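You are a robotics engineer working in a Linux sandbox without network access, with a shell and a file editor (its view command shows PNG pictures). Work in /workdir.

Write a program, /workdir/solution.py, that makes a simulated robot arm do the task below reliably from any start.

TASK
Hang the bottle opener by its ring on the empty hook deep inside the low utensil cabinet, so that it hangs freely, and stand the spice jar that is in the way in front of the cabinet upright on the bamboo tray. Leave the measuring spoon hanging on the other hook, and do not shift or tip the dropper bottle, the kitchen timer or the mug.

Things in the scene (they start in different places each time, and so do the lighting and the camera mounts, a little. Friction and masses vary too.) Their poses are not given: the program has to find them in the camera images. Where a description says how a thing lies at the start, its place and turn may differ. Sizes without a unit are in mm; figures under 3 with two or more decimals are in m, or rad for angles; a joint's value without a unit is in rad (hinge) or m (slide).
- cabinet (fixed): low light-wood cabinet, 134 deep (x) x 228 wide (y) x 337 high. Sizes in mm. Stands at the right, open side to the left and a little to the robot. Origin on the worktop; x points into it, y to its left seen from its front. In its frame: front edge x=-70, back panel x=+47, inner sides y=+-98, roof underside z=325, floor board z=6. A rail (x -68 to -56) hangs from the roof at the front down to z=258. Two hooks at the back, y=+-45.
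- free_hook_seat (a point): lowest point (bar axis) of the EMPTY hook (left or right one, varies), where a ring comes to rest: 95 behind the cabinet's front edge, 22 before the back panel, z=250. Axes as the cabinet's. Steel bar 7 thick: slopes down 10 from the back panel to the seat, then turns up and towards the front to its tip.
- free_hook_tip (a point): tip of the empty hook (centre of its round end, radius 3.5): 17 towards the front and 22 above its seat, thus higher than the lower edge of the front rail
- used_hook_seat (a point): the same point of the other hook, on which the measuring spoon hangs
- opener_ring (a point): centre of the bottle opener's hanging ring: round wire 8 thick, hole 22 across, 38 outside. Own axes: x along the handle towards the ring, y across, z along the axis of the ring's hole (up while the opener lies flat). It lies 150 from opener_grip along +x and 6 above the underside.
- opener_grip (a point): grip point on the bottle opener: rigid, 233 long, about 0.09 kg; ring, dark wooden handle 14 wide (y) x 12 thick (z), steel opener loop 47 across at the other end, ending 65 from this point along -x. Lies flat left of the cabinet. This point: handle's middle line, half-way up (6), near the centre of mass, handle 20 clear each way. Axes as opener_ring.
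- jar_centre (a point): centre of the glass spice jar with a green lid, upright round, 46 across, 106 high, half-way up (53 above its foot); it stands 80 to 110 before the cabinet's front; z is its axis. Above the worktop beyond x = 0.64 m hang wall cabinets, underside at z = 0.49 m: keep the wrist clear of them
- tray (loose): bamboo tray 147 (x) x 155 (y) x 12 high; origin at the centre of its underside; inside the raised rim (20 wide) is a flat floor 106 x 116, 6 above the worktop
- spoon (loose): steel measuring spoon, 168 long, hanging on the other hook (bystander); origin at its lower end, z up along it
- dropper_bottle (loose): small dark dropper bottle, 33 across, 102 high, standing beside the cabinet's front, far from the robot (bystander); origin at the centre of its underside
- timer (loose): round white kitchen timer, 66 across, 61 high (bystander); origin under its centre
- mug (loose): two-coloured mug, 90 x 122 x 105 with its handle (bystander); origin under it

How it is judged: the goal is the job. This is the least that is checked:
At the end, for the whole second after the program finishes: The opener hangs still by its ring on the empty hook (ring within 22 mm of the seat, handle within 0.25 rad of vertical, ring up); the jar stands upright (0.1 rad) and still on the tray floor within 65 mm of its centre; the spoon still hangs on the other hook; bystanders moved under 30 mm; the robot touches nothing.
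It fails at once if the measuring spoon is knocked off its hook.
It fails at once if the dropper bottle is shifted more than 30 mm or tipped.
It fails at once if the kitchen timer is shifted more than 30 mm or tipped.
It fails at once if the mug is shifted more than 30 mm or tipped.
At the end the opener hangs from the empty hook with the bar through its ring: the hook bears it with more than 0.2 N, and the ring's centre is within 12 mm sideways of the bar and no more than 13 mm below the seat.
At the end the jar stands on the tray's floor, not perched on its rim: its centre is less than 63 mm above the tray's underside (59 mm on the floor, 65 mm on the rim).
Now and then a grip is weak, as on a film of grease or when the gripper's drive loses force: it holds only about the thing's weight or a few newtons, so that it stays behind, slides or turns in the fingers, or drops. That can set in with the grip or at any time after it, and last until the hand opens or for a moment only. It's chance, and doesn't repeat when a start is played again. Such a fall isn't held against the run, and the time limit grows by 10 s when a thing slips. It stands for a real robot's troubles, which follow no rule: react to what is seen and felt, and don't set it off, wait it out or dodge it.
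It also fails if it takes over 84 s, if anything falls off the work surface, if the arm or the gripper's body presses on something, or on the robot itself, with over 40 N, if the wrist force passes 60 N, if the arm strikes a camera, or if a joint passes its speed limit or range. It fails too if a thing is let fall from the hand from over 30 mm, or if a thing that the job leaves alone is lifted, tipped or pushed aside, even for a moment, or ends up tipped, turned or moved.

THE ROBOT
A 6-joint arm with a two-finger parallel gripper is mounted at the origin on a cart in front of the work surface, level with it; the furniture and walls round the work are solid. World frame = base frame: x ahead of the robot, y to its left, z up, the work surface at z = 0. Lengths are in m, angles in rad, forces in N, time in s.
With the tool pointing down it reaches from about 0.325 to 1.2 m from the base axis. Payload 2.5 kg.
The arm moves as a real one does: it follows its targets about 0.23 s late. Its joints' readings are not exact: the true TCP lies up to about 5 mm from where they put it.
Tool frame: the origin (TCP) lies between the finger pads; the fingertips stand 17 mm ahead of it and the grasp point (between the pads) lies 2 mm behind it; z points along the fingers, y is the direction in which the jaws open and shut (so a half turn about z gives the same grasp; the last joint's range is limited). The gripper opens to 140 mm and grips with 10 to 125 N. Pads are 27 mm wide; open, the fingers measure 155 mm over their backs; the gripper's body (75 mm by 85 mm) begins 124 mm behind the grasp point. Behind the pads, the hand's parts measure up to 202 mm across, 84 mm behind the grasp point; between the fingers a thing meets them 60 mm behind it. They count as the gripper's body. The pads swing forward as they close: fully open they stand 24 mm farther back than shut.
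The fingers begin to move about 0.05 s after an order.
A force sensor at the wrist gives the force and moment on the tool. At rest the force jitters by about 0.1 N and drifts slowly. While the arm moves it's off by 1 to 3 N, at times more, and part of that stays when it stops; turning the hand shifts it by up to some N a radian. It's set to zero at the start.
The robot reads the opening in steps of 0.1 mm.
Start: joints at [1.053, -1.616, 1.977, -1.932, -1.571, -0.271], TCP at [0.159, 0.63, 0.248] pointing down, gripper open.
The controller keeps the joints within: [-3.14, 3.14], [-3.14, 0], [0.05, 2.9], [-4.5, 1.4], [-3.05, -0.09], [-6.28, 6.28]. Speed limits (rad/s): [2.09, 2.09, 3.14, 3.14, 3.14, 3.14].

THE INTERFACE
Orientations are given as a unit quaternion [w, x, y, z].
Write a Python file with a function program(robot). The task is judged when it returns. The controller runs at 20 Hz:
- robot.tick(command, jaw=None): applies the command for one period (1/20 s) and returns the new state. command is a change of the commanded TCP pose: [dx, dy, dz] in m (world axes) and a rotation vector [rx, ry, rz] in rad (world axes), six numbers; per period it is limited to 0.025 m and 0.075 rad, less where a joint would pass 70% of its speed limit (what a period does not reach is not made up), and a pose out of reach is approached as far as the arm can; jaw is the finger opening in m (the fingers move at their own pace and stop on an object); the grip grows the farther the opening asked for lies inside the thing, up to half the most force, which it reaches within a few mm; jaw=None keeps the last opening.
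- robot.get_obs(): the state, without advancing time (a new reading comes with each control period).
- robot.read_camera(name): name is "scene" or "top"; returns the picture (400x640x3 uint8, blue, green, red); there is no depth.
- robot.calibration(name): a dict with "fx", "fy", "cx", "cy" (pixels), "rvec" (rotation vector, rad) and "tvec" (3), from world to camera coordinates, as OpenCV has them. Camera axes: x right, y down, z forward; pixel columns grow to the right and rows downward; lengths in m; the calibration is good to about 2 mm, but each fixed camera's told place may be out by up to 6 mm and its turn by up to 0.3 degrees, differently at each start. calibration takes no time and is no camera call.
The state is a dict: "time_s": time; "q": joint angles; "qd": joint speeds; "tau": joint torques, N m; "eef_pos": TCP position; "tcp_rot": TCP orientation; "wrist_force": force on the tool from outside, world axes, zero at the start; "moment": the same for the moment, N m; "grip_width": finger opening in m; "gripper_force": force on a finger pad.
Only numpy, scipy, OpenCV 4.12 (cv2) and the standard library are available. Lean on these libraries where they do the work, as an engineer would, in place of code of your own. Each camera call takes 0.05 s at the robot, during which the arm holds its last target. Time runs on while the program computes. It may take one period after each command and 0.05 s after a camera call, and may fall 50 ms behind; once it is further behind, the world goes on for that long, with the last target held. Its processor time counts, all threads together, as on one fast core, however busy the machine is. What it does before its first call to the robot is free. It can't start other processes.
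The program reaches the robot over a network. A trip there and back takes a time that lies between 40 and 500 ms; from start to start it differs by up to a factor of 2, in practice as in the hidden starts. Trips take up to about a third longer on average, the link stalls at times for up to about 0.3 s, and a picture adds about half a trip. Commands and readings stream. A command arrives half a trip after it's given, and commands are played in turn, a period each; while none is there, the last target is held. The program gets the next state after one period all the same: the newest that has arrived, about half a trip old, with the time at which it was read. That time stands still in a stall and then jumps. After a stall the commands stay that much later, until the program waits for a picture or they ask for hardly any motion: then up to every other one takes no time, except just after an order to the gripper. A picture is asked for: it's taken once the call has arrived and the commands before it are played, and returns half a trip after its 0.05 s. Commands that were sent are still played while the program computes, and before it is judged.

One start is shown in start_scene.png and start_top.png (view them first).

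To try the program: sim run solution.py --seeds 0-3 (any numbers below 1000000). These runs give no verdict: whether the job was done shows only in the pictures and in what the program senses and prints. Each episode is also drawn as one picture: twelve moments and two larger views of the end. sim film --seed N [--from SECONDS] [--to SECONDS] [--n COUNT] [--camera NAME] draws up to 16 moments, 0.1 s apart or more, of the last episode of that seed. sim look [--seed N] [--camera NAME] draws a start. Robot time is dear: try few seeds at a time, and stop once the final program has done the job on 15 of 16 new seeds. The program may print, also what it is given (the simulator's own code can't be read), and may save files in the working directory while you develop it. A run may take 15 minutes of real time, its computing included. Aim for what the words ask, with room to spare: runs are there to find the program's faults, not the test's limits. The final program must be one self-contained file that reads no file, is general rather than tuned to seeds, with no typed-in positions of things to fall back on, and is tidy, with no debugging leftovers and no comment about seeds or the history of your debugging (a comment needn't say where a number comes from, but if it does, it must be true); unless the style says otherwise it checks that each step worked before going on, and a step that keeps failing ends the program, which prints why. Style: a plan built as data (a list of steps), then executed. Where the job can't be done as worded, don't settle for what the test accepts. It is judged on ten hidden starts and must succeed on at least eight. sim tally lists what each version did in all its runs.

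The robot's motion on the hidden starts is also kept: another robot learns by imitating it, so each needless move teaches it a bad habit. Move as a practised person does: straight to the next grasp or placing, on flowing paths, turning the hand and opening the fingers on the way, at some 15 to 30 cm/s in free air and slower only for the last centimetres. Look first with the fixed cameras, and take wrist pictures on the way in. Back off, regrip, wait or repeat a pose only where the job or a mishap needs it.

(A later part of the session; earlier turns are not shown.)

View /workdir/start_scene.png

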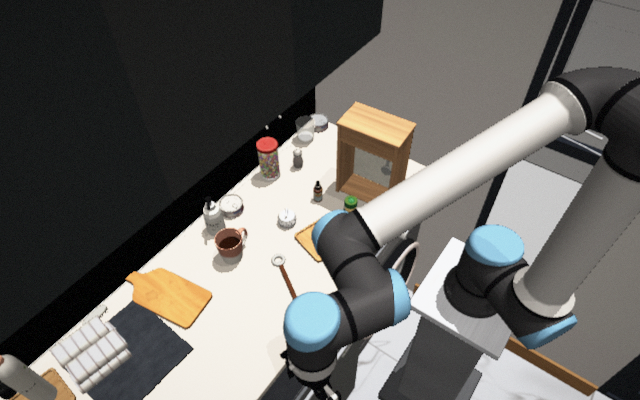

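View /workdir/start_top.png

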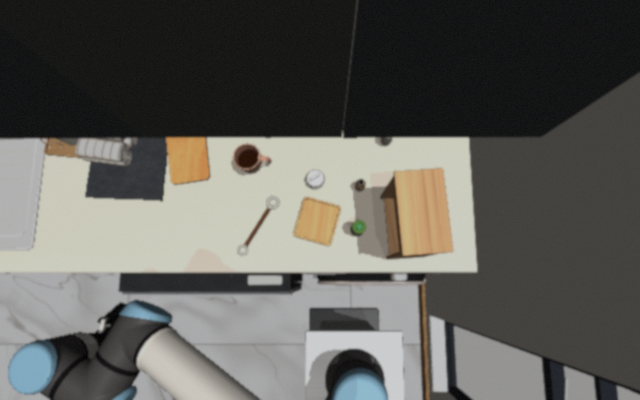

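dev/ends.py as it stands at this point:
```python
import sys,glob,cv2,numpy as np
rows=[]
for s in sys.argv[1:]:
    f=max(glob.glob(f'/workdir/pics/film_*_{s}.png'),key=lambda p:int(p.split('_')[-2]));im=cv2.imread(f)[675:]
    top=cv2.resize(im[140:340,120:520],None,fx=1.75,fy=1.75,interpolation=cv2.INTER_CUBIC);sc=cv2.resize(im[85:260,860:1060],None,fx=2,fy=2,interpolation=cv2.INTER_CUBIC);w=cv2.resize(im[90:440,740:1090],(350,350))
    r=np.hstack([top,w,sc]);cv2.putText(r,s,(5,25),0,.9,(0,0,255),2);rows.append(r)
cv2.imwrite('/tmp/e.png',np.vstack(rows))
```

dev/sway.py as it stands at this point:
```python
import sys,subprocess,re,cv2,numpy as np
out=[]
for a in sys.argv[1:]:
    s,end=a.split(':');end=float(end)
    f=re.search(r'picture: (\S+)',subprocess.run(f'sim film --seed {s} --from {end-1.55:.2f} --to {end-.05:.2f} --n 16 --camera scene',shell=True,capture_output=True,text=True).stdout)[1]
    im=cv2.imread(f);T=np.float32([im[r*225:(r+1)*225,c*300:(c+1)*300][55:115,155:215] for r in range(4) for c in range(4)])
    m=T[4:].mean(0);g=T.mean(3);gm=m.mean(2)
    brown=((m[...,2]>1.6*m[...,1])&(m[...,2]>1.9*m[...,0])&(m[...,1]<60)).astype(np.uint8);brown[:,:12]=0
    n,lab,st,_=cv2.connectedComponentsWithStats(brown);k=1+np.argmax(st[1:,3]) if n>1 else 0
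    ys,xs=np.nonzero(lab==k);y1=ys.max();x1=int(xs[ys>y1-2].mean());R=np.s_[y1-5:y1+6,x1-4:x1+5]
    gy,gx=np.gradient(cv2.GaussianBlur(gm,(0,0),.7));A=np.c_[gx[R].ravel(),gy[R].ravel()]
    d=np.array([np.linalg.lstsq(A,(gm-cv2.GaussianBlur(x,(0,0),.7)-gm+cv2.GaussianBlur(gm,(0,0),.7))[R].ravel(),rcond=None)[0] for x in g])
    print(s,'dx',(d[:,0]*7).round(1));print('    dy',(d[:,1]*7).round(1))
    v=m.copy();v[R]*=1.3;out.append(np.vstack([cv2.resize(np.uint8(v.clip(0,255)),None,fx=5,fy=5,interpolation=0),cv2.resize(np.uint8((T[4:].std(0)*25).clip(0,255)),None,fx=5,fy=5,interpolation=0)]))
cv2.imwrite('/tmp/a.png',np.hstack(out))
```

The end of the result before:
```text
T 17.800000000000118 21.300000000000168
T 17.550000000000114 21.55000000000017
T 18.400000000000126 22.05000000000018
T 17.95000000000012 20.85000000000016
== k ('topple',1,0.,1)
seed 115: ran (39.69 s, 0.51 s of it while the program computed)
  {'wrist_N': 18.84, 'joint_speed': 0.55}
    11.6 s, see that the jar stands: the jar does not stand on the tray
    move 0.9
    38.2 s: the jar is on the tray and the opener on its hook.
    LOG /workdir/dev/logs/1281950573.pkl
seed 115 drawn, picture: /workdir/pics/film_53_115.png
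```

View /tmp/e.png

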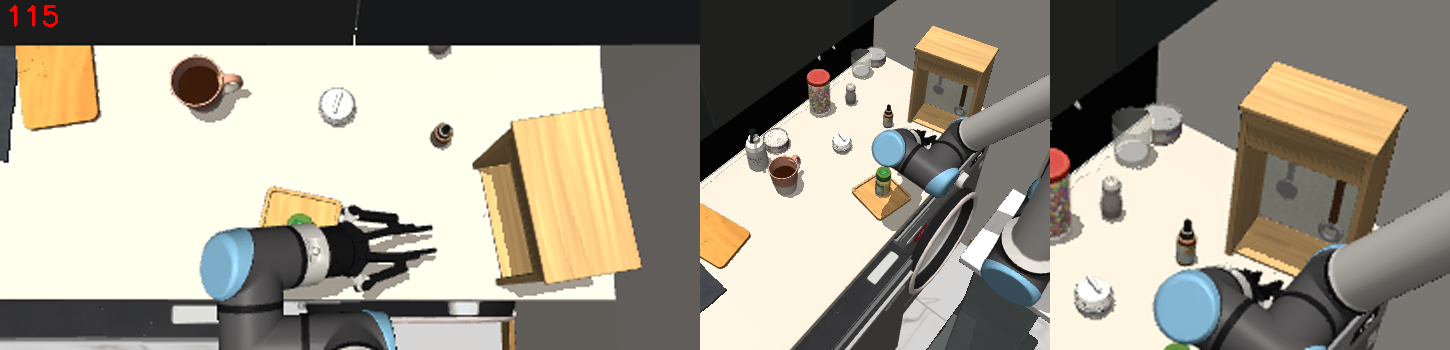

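```bash
cd /workdir; md5sum solution.py; sim run solution.py --seeds 300-303 | grep -v -e printed -e drawn | sed 's/peaks.*: {/{/'; python3 dev/ends.py 300 301 302 303
```

View /tmp/e.png

```text
908a8efa60b75a468f65cdbb60822c49  solution.py
seed 300: ran (25.58 s, 0.2 s of it while the program computed)
  {'wrist_N': 16.1, 'joint_speed': 0.43}
    24.1 s: the jar is on the tray and the opener on its hook.
seed 301: ran (25.2 s, 0.19 s of it while the program computed)
  {'wrist_N': 17.47, 'joint_speed': 0.49}
    23.7 s: the jar is on the tray and the opener on its hook.
seed 302: ran (24.03 s, 0.17 s of it while the program computed)
  {'wrist_N': 8.47, 'joint_speed': 0.54}
    22.6 s: the jar is on the tray and the opener on its hook.
seed 303: ran (27.98 s, 0.2 s of it while the program computed)
  {'wrist_N': 19.42, 'joint_speed': 0.52}
    26.4 s: the jar is on the tray and the opener on its hook.
4 run
```

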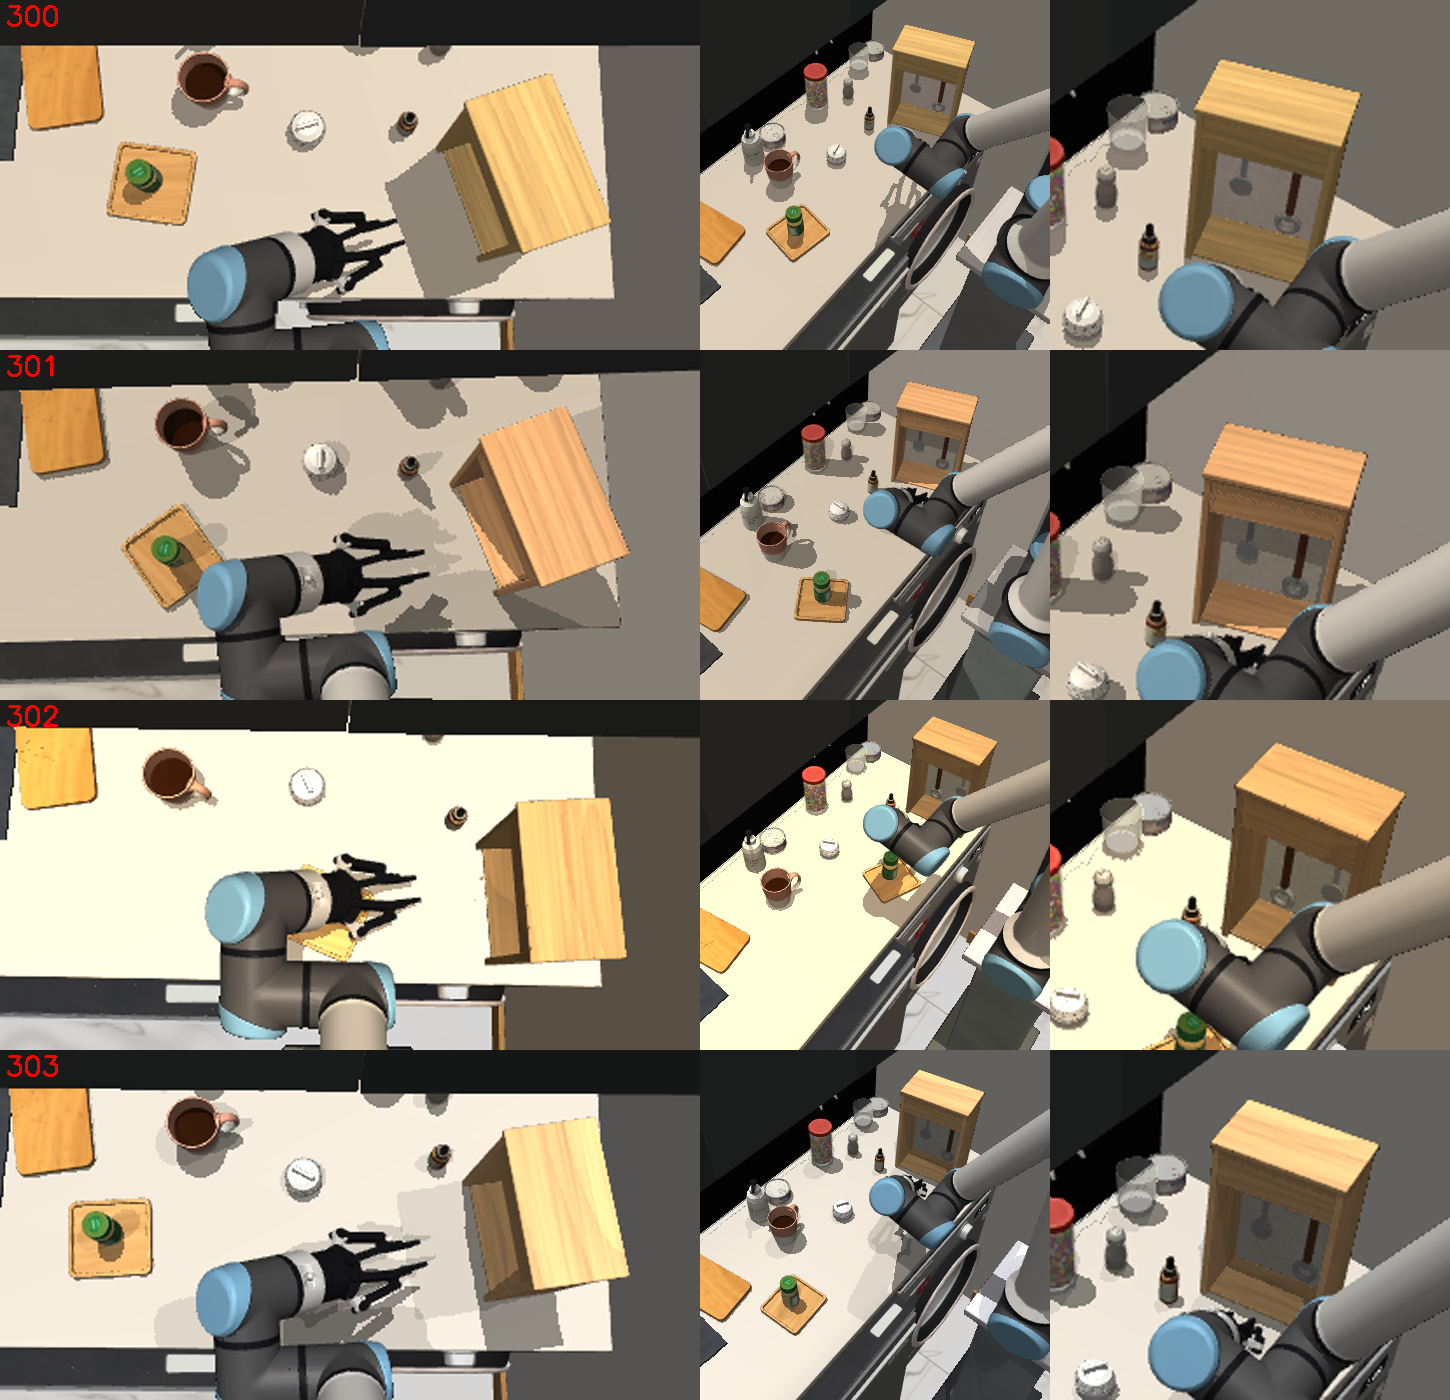

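```bash
cd /workdir; sim run solution.py --seeds 304-307 | grep -v -e printed -e drawn | sed 's/peaks.*: {/{/'; python3 dev/ends.py 304 305 306 307
```

View /tmp/e.png

```text
seed 304: ran (24.27 s, 0.21 s of it while the program computed)
  {'wrist_N': 19.76, 'joint_speed': 0.43}
    22.8 s: the jar is on the tray and the opener on its hook.
seed 305: ran (26.52 s, 0.38 s of it while the program computed)
  {'wrist_N': 24.55, 'joint_speed': 0.53}
    25.0 s: the jar is on the tray and the opener on its hook.
seed 306: ran (25.55 s, 0.22 s of it while the program computed)
  {'wrist_N': 16.77, 'joint_speed': 0.48}
    24.0 s: the jar is on the tray and the opener on its hook.
seed 307: ran (28.1 s, 0.23 s of it while the program computed)
  {'wrist_N': 15.69, 'joint_speed': 0.53}
    26.6 s: the jar is on the tray and the opener on its hook.
4 run
```

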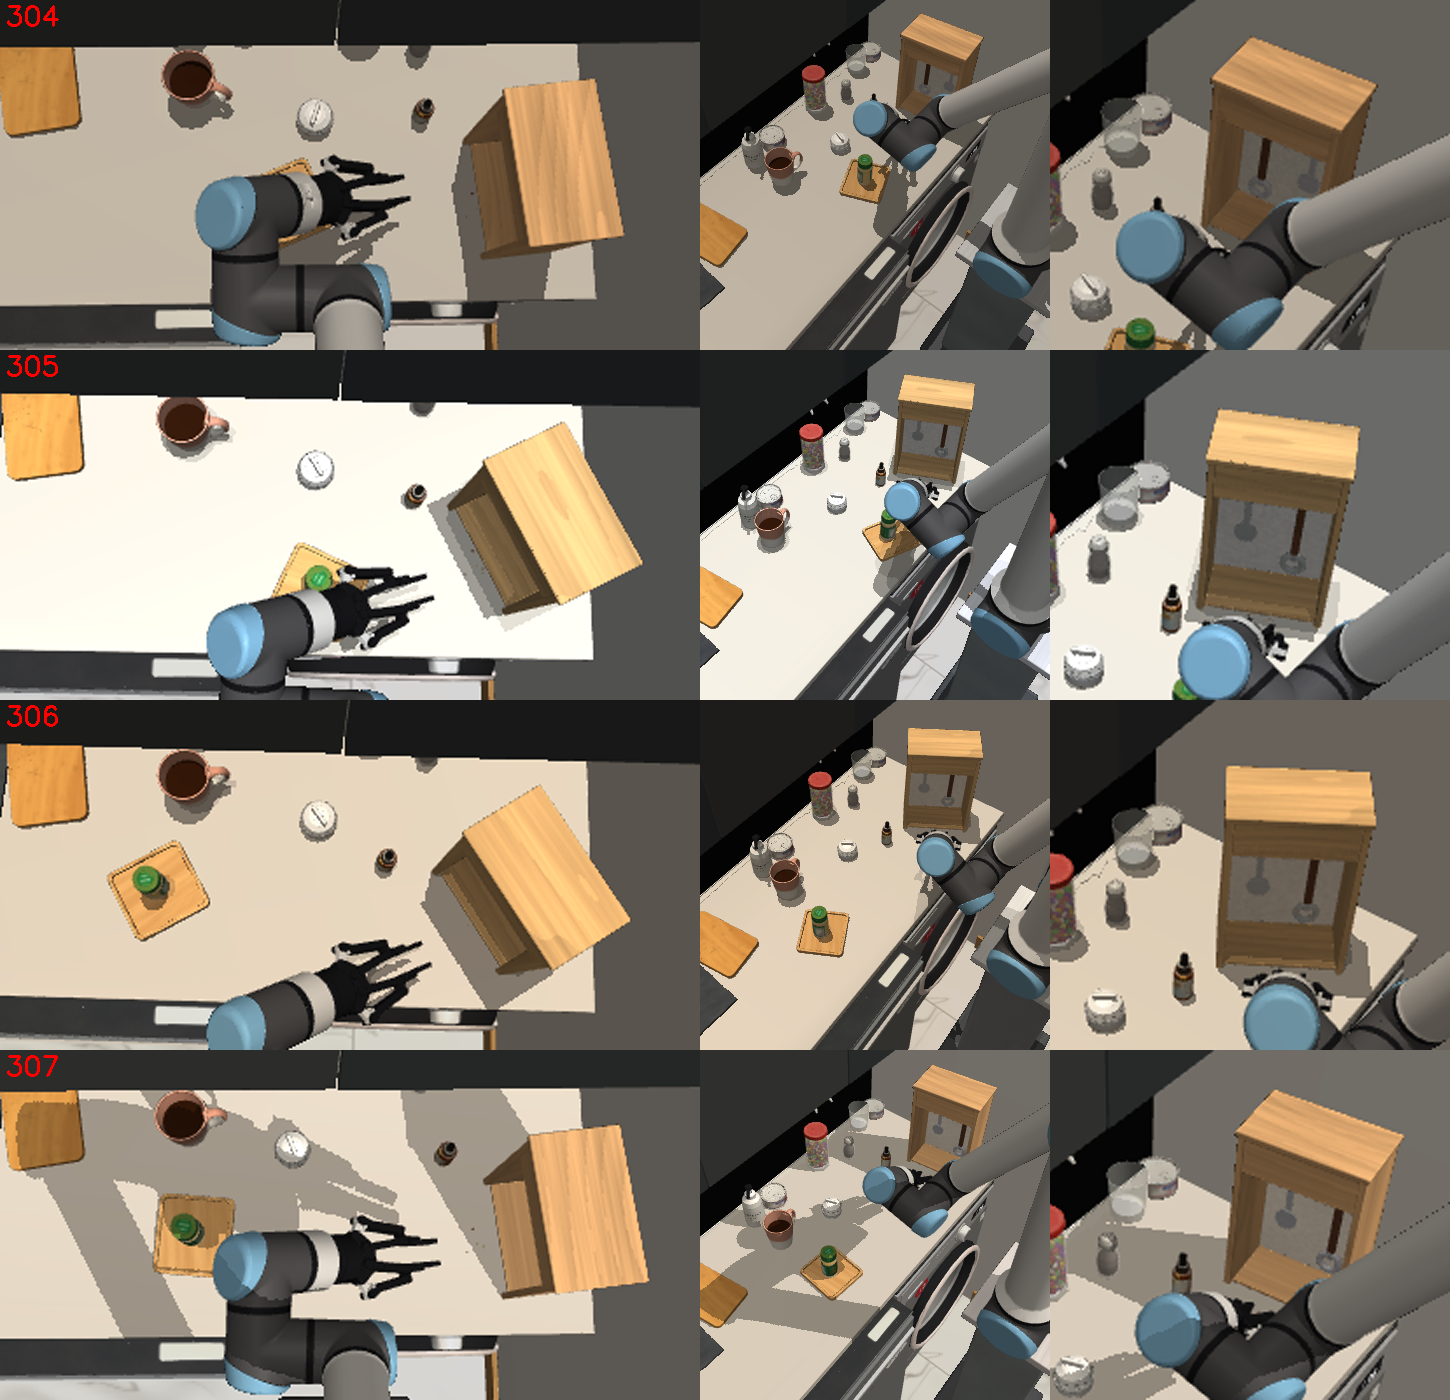

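```bash
cd /workdir; sim run solution.py --seeds 308-311 | grep -v -e printed -e drawn | sed 's/peaks.*: {/{/'; python3 dev/ends.py 308 309 310 311
```

View /tmp/e.png

```text
seed 308: ran (26.37 s, 0.15 s of it while the program computed)
  {'wrist_N': 23.76, 'joint_speed': 0.5}
    24.9 s: the jar is on the tray and the opener on its hook.
seed 309: ran (26.32 s, 0.29 s of it while the program computed)
  {'wrist_N': 26.81, 'joint_speed': 0.48}
    24.8 s: the jar is on the tray and the opener on its hook.
seed 310: ran (26.34 s, 0.1 s of it while the program computed)
  {'wrist_N': 20.27, 'joint_speed': 0.52}
    24.9 s: the jar is on the tray and the opener on its hook.
seed 311: ran (25.1 s, 0.22 s of it while the program computed)
  {'wrist_N': 24.54, 'joint_speed': 0.5}
    23.6 s: the jar is on the tray and the opener on its hook.
4 run
```

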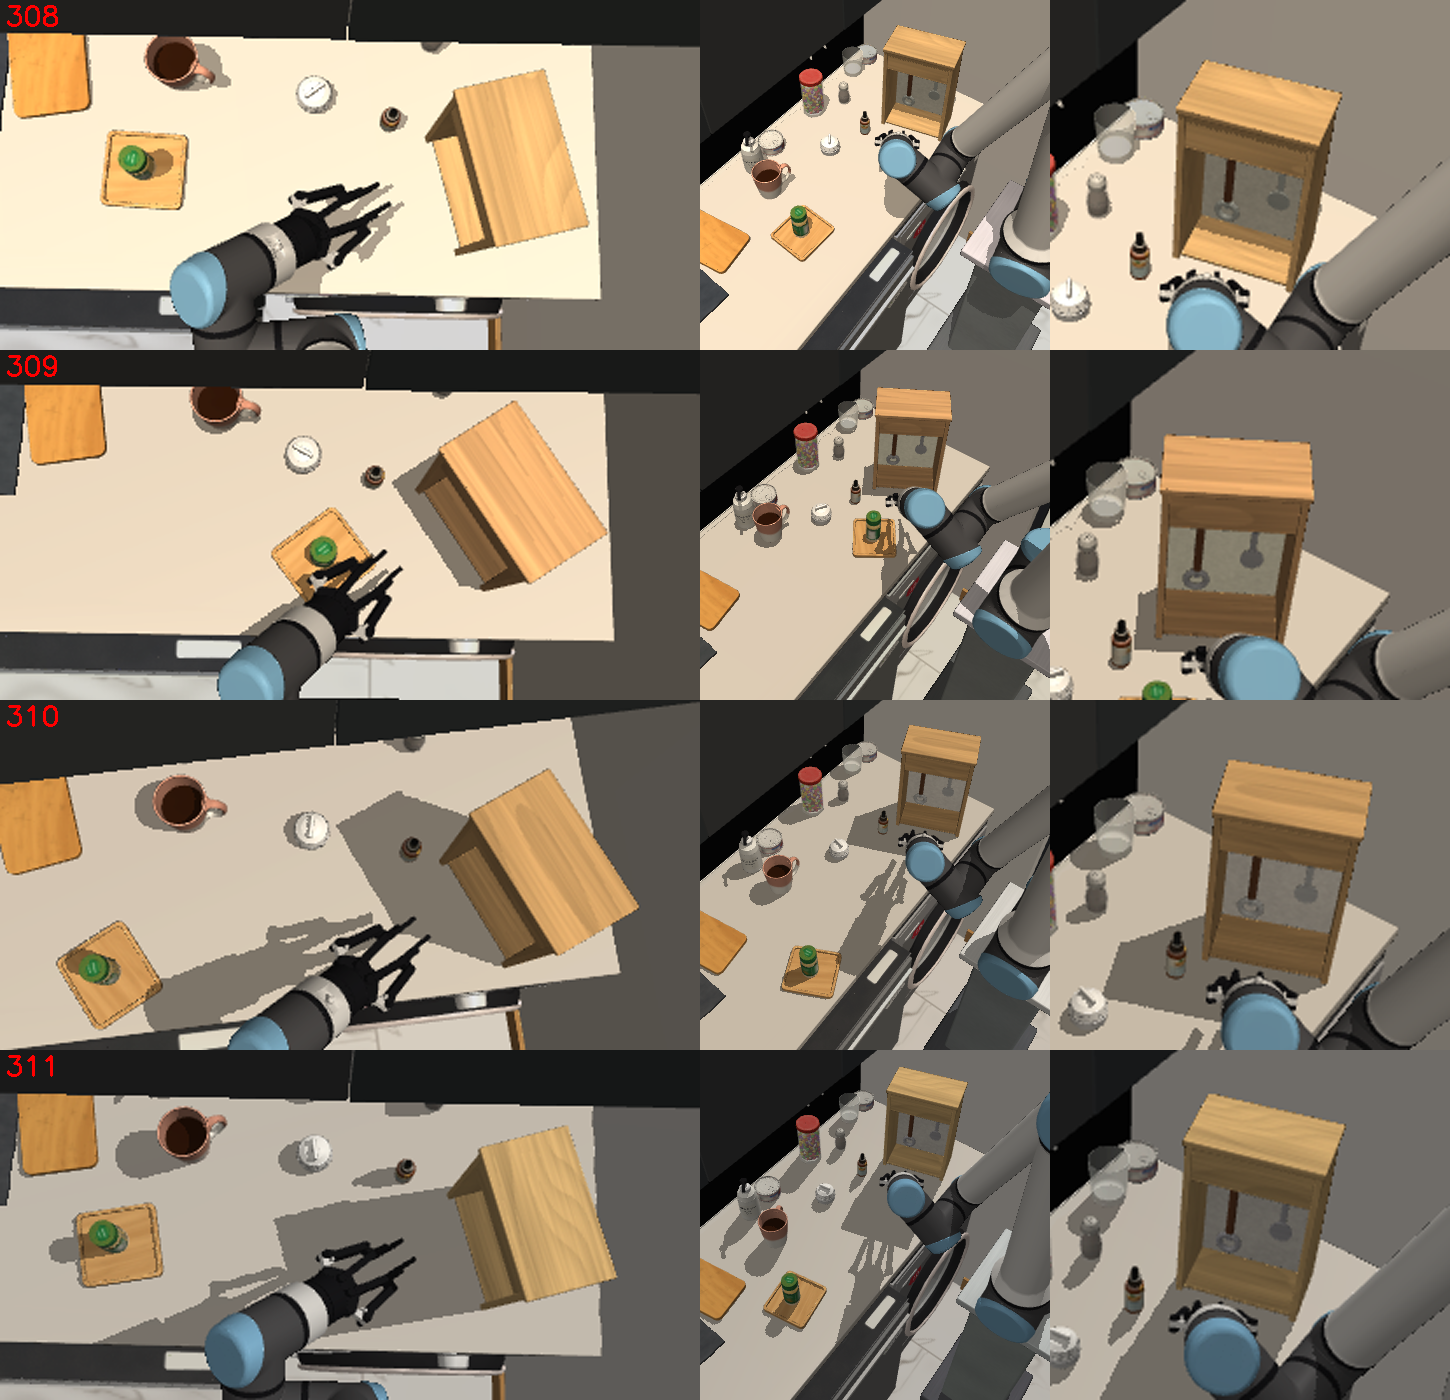

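```bash
cd /workdir; sim run solution.py --seeds 312-315 | grep -v -e printed -e drawn | sed 's/peaks.*: {/{/'; python3 dev/ends.py 312 313 314 315; sim tally | tail -8; md5sum solution.py
```

View /tmp/e.png

```text
seed 312: ran (26.45 s, 0.28 s of it while the program computed)
  {'wrist_N': 19.9, 'joint_speed': 0.31}
    25.1 s: the jar is on the tray and the opener on its hook.
seed 313: ran (25.77 s, 0.15 s of it while the program computed)
  {'wrist_N': 24.85, 'joint_speed': 0.41}
    24.3 s: the jar is on the tray and the opener on its hook.
seed 314: ran (25.45 s, 0.17 s of it while the program computed)
  {'wrist_N': 22.53, 'joint_speed': 0.49}
    23.9 s: the jar is on the tray and the opener on its hook.
seed 315: ran (33.68 s, 0.21 s of it while the program computed)
  {'wrist_N': 15.7, 'joint_speed': 0.54}
    32.2 s: the jar is on the tray and the opener on its hook.
4 run
version 21, dev/fault_h.py: 1 runs, on seeds 112; peak wrist force 11 N, highest fall 52 mm, largest shift of a thing to be left alone 0 mm
version 22, dev/fault_i.py: 1 runs, on seeds 113; peak wrist force 22 N, highest fall 63 mm, largest shift of a thing to be left alone 0 mm
version 23, dev/fault_j.py: 1 runs, on seeds 114; peak wrist force 16 N, highest fall 62 mm, largest shift of a thing to be left alone 0 mm
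version 24, solution.py: 4 runs, on seeds 200-203; peak wrist force 22 N, highest fall 0 mm, largest shift of a thing to be left alone 0 mm
version 25, dev/fault_k.py: 1 runs, on seeds 115; peak wrist force 16 N, highest fall 0 mm, largest shift of a thing to be left alone 0 mm
version 26, dev/fault_n.py: 1 runs, on seeds 202; peak wrist force 8 N, highest fall 0 mm, largest shift of a thing to be left alone 0 mm
version 27, dev/fault_k.py: 1 runs, on seeds 115; peak wrist force 19 N, highest fall 0 mm, largest shift of a thing to be left alone 0 mm
version 28, solution.py as it stands: 16 runs, on seeds 300-315; peak wrist force 27 N, highest fall 0 mm, largest shift of a thing to be left alone 0 mm
908a8efa60b75a468f65cdbb60822c49  solution.py
```

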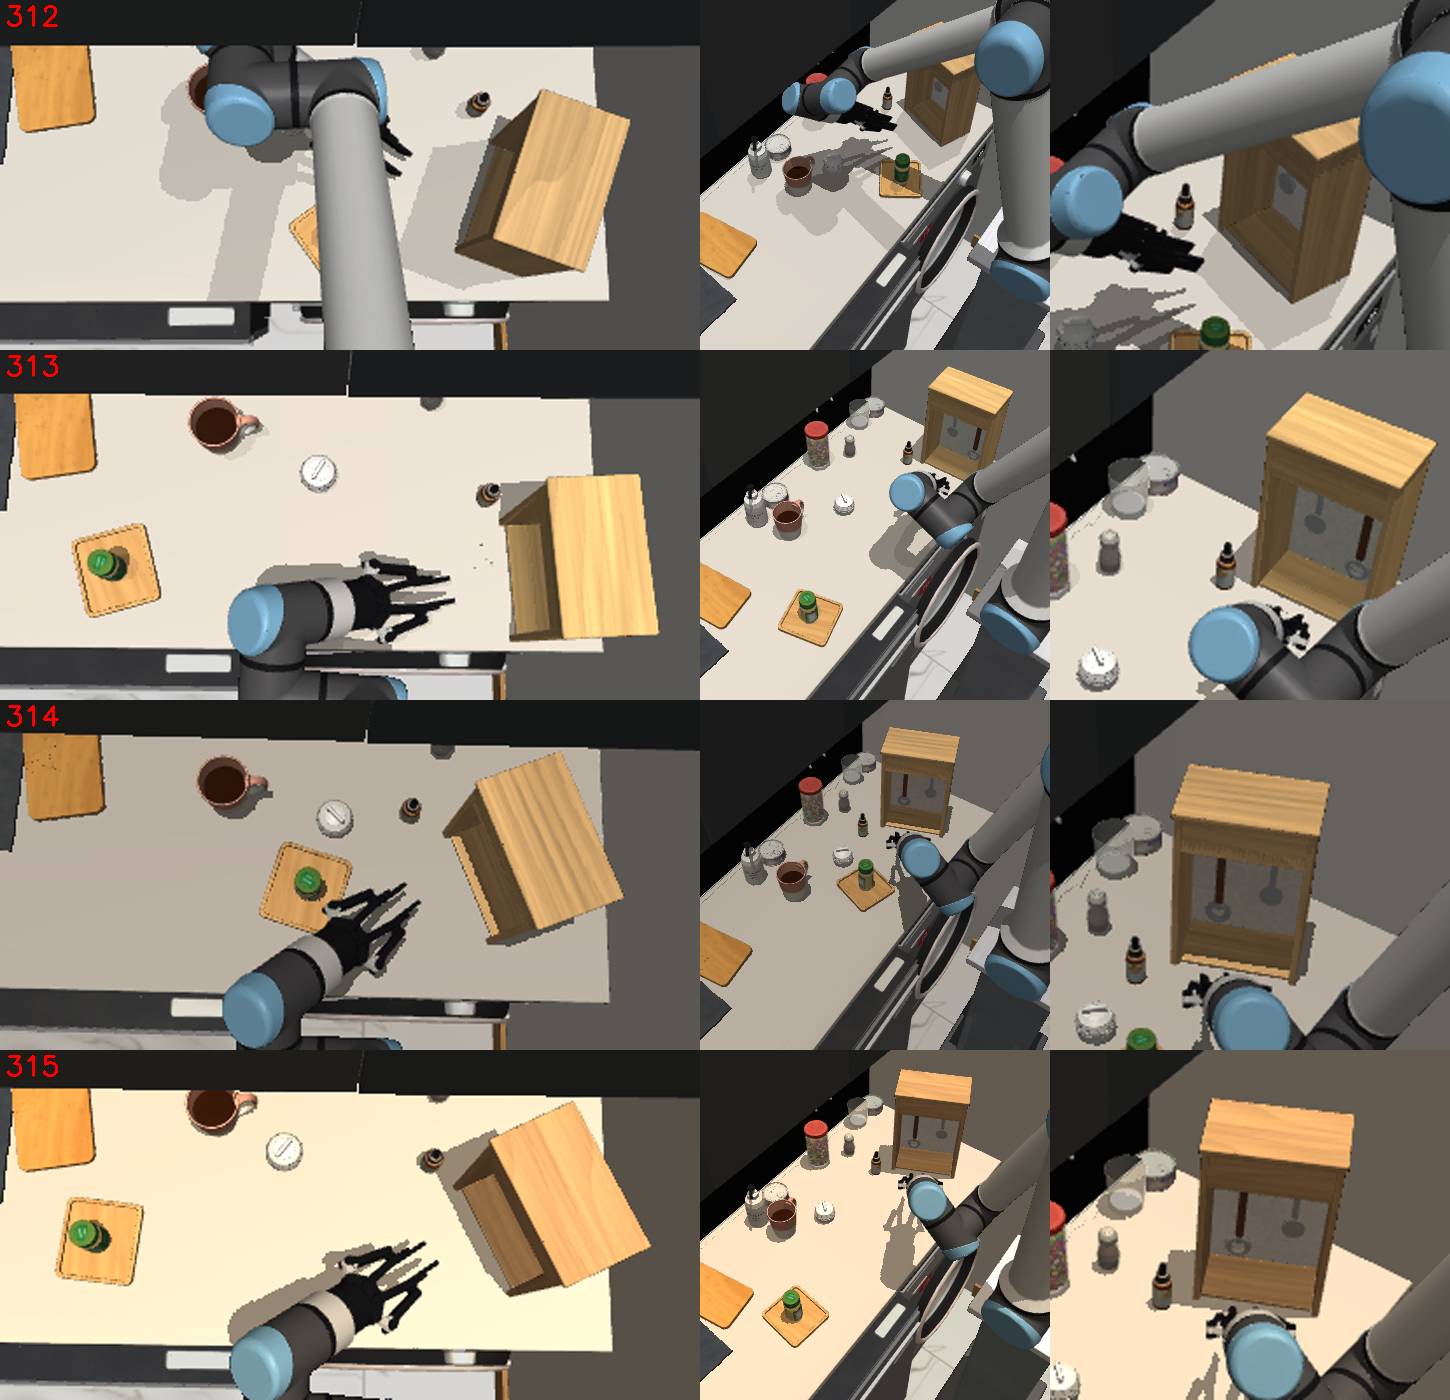

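```bash
cd /workdir; python3 dev/sway.py 315:27.0 315:33.68; sim tally | head -3; sim tally --help 2>&1 | head; grep -n -i -e seed -e 'open(' -e debug solution.py; awk 'length>120' solution.py | wc -l; wc -l solution.py
```

View /workdir/pics/film_57_315.png

```text
315 dx [ 0.8  2.4  2.9  2.5  0.6 -1.3 -1.9 -1.8 -0.5  1.4  2.7  2.8  1.5 -0.4
 -1.3 -1.8]
    dy [ 3.   0.4  0.8 -0.3  1.  -0.8  0.1 -0.4 -0.3  0.1  0.1 -0.1  0.8  0.2
 -0.2 -0.4]
315 dx [-0.8  0.   0.7  1.1  0.7  0.2 -0.5 -0.7 -0.7 -0.2  0.2  0.7  0.7  0.2
 -0.1 -0.6]
    dy [-1.1  0.8  0.9 -0.3  0.7  0.8 -0.5 -1.6 -1.5 -0.7  0.8  0.7  0.7  0.4
  1.1 -1. ]
versions 1-16: 39 runs
version 17, dev/fault_c.py: 1 runs, on seeds 7; peak wrist force 26 N, highest fall 2 mm, largest shift of a thing to be left alone 0 mm
version 18, dev/fault_g.py: 1 runs, on seeds 110; peak wrist force 23 N, highest fall 0 mm, largest shift of a thing to be left alone 0 mm
usage: sim tally [-h] [program]

positional arguments:
  program

options:
  -h, --help  show this help message and exit
0
1486 solution.py
```

```text
The path /workdir/pics/film_57_315.png does not exist. Please provide a valid path.
```

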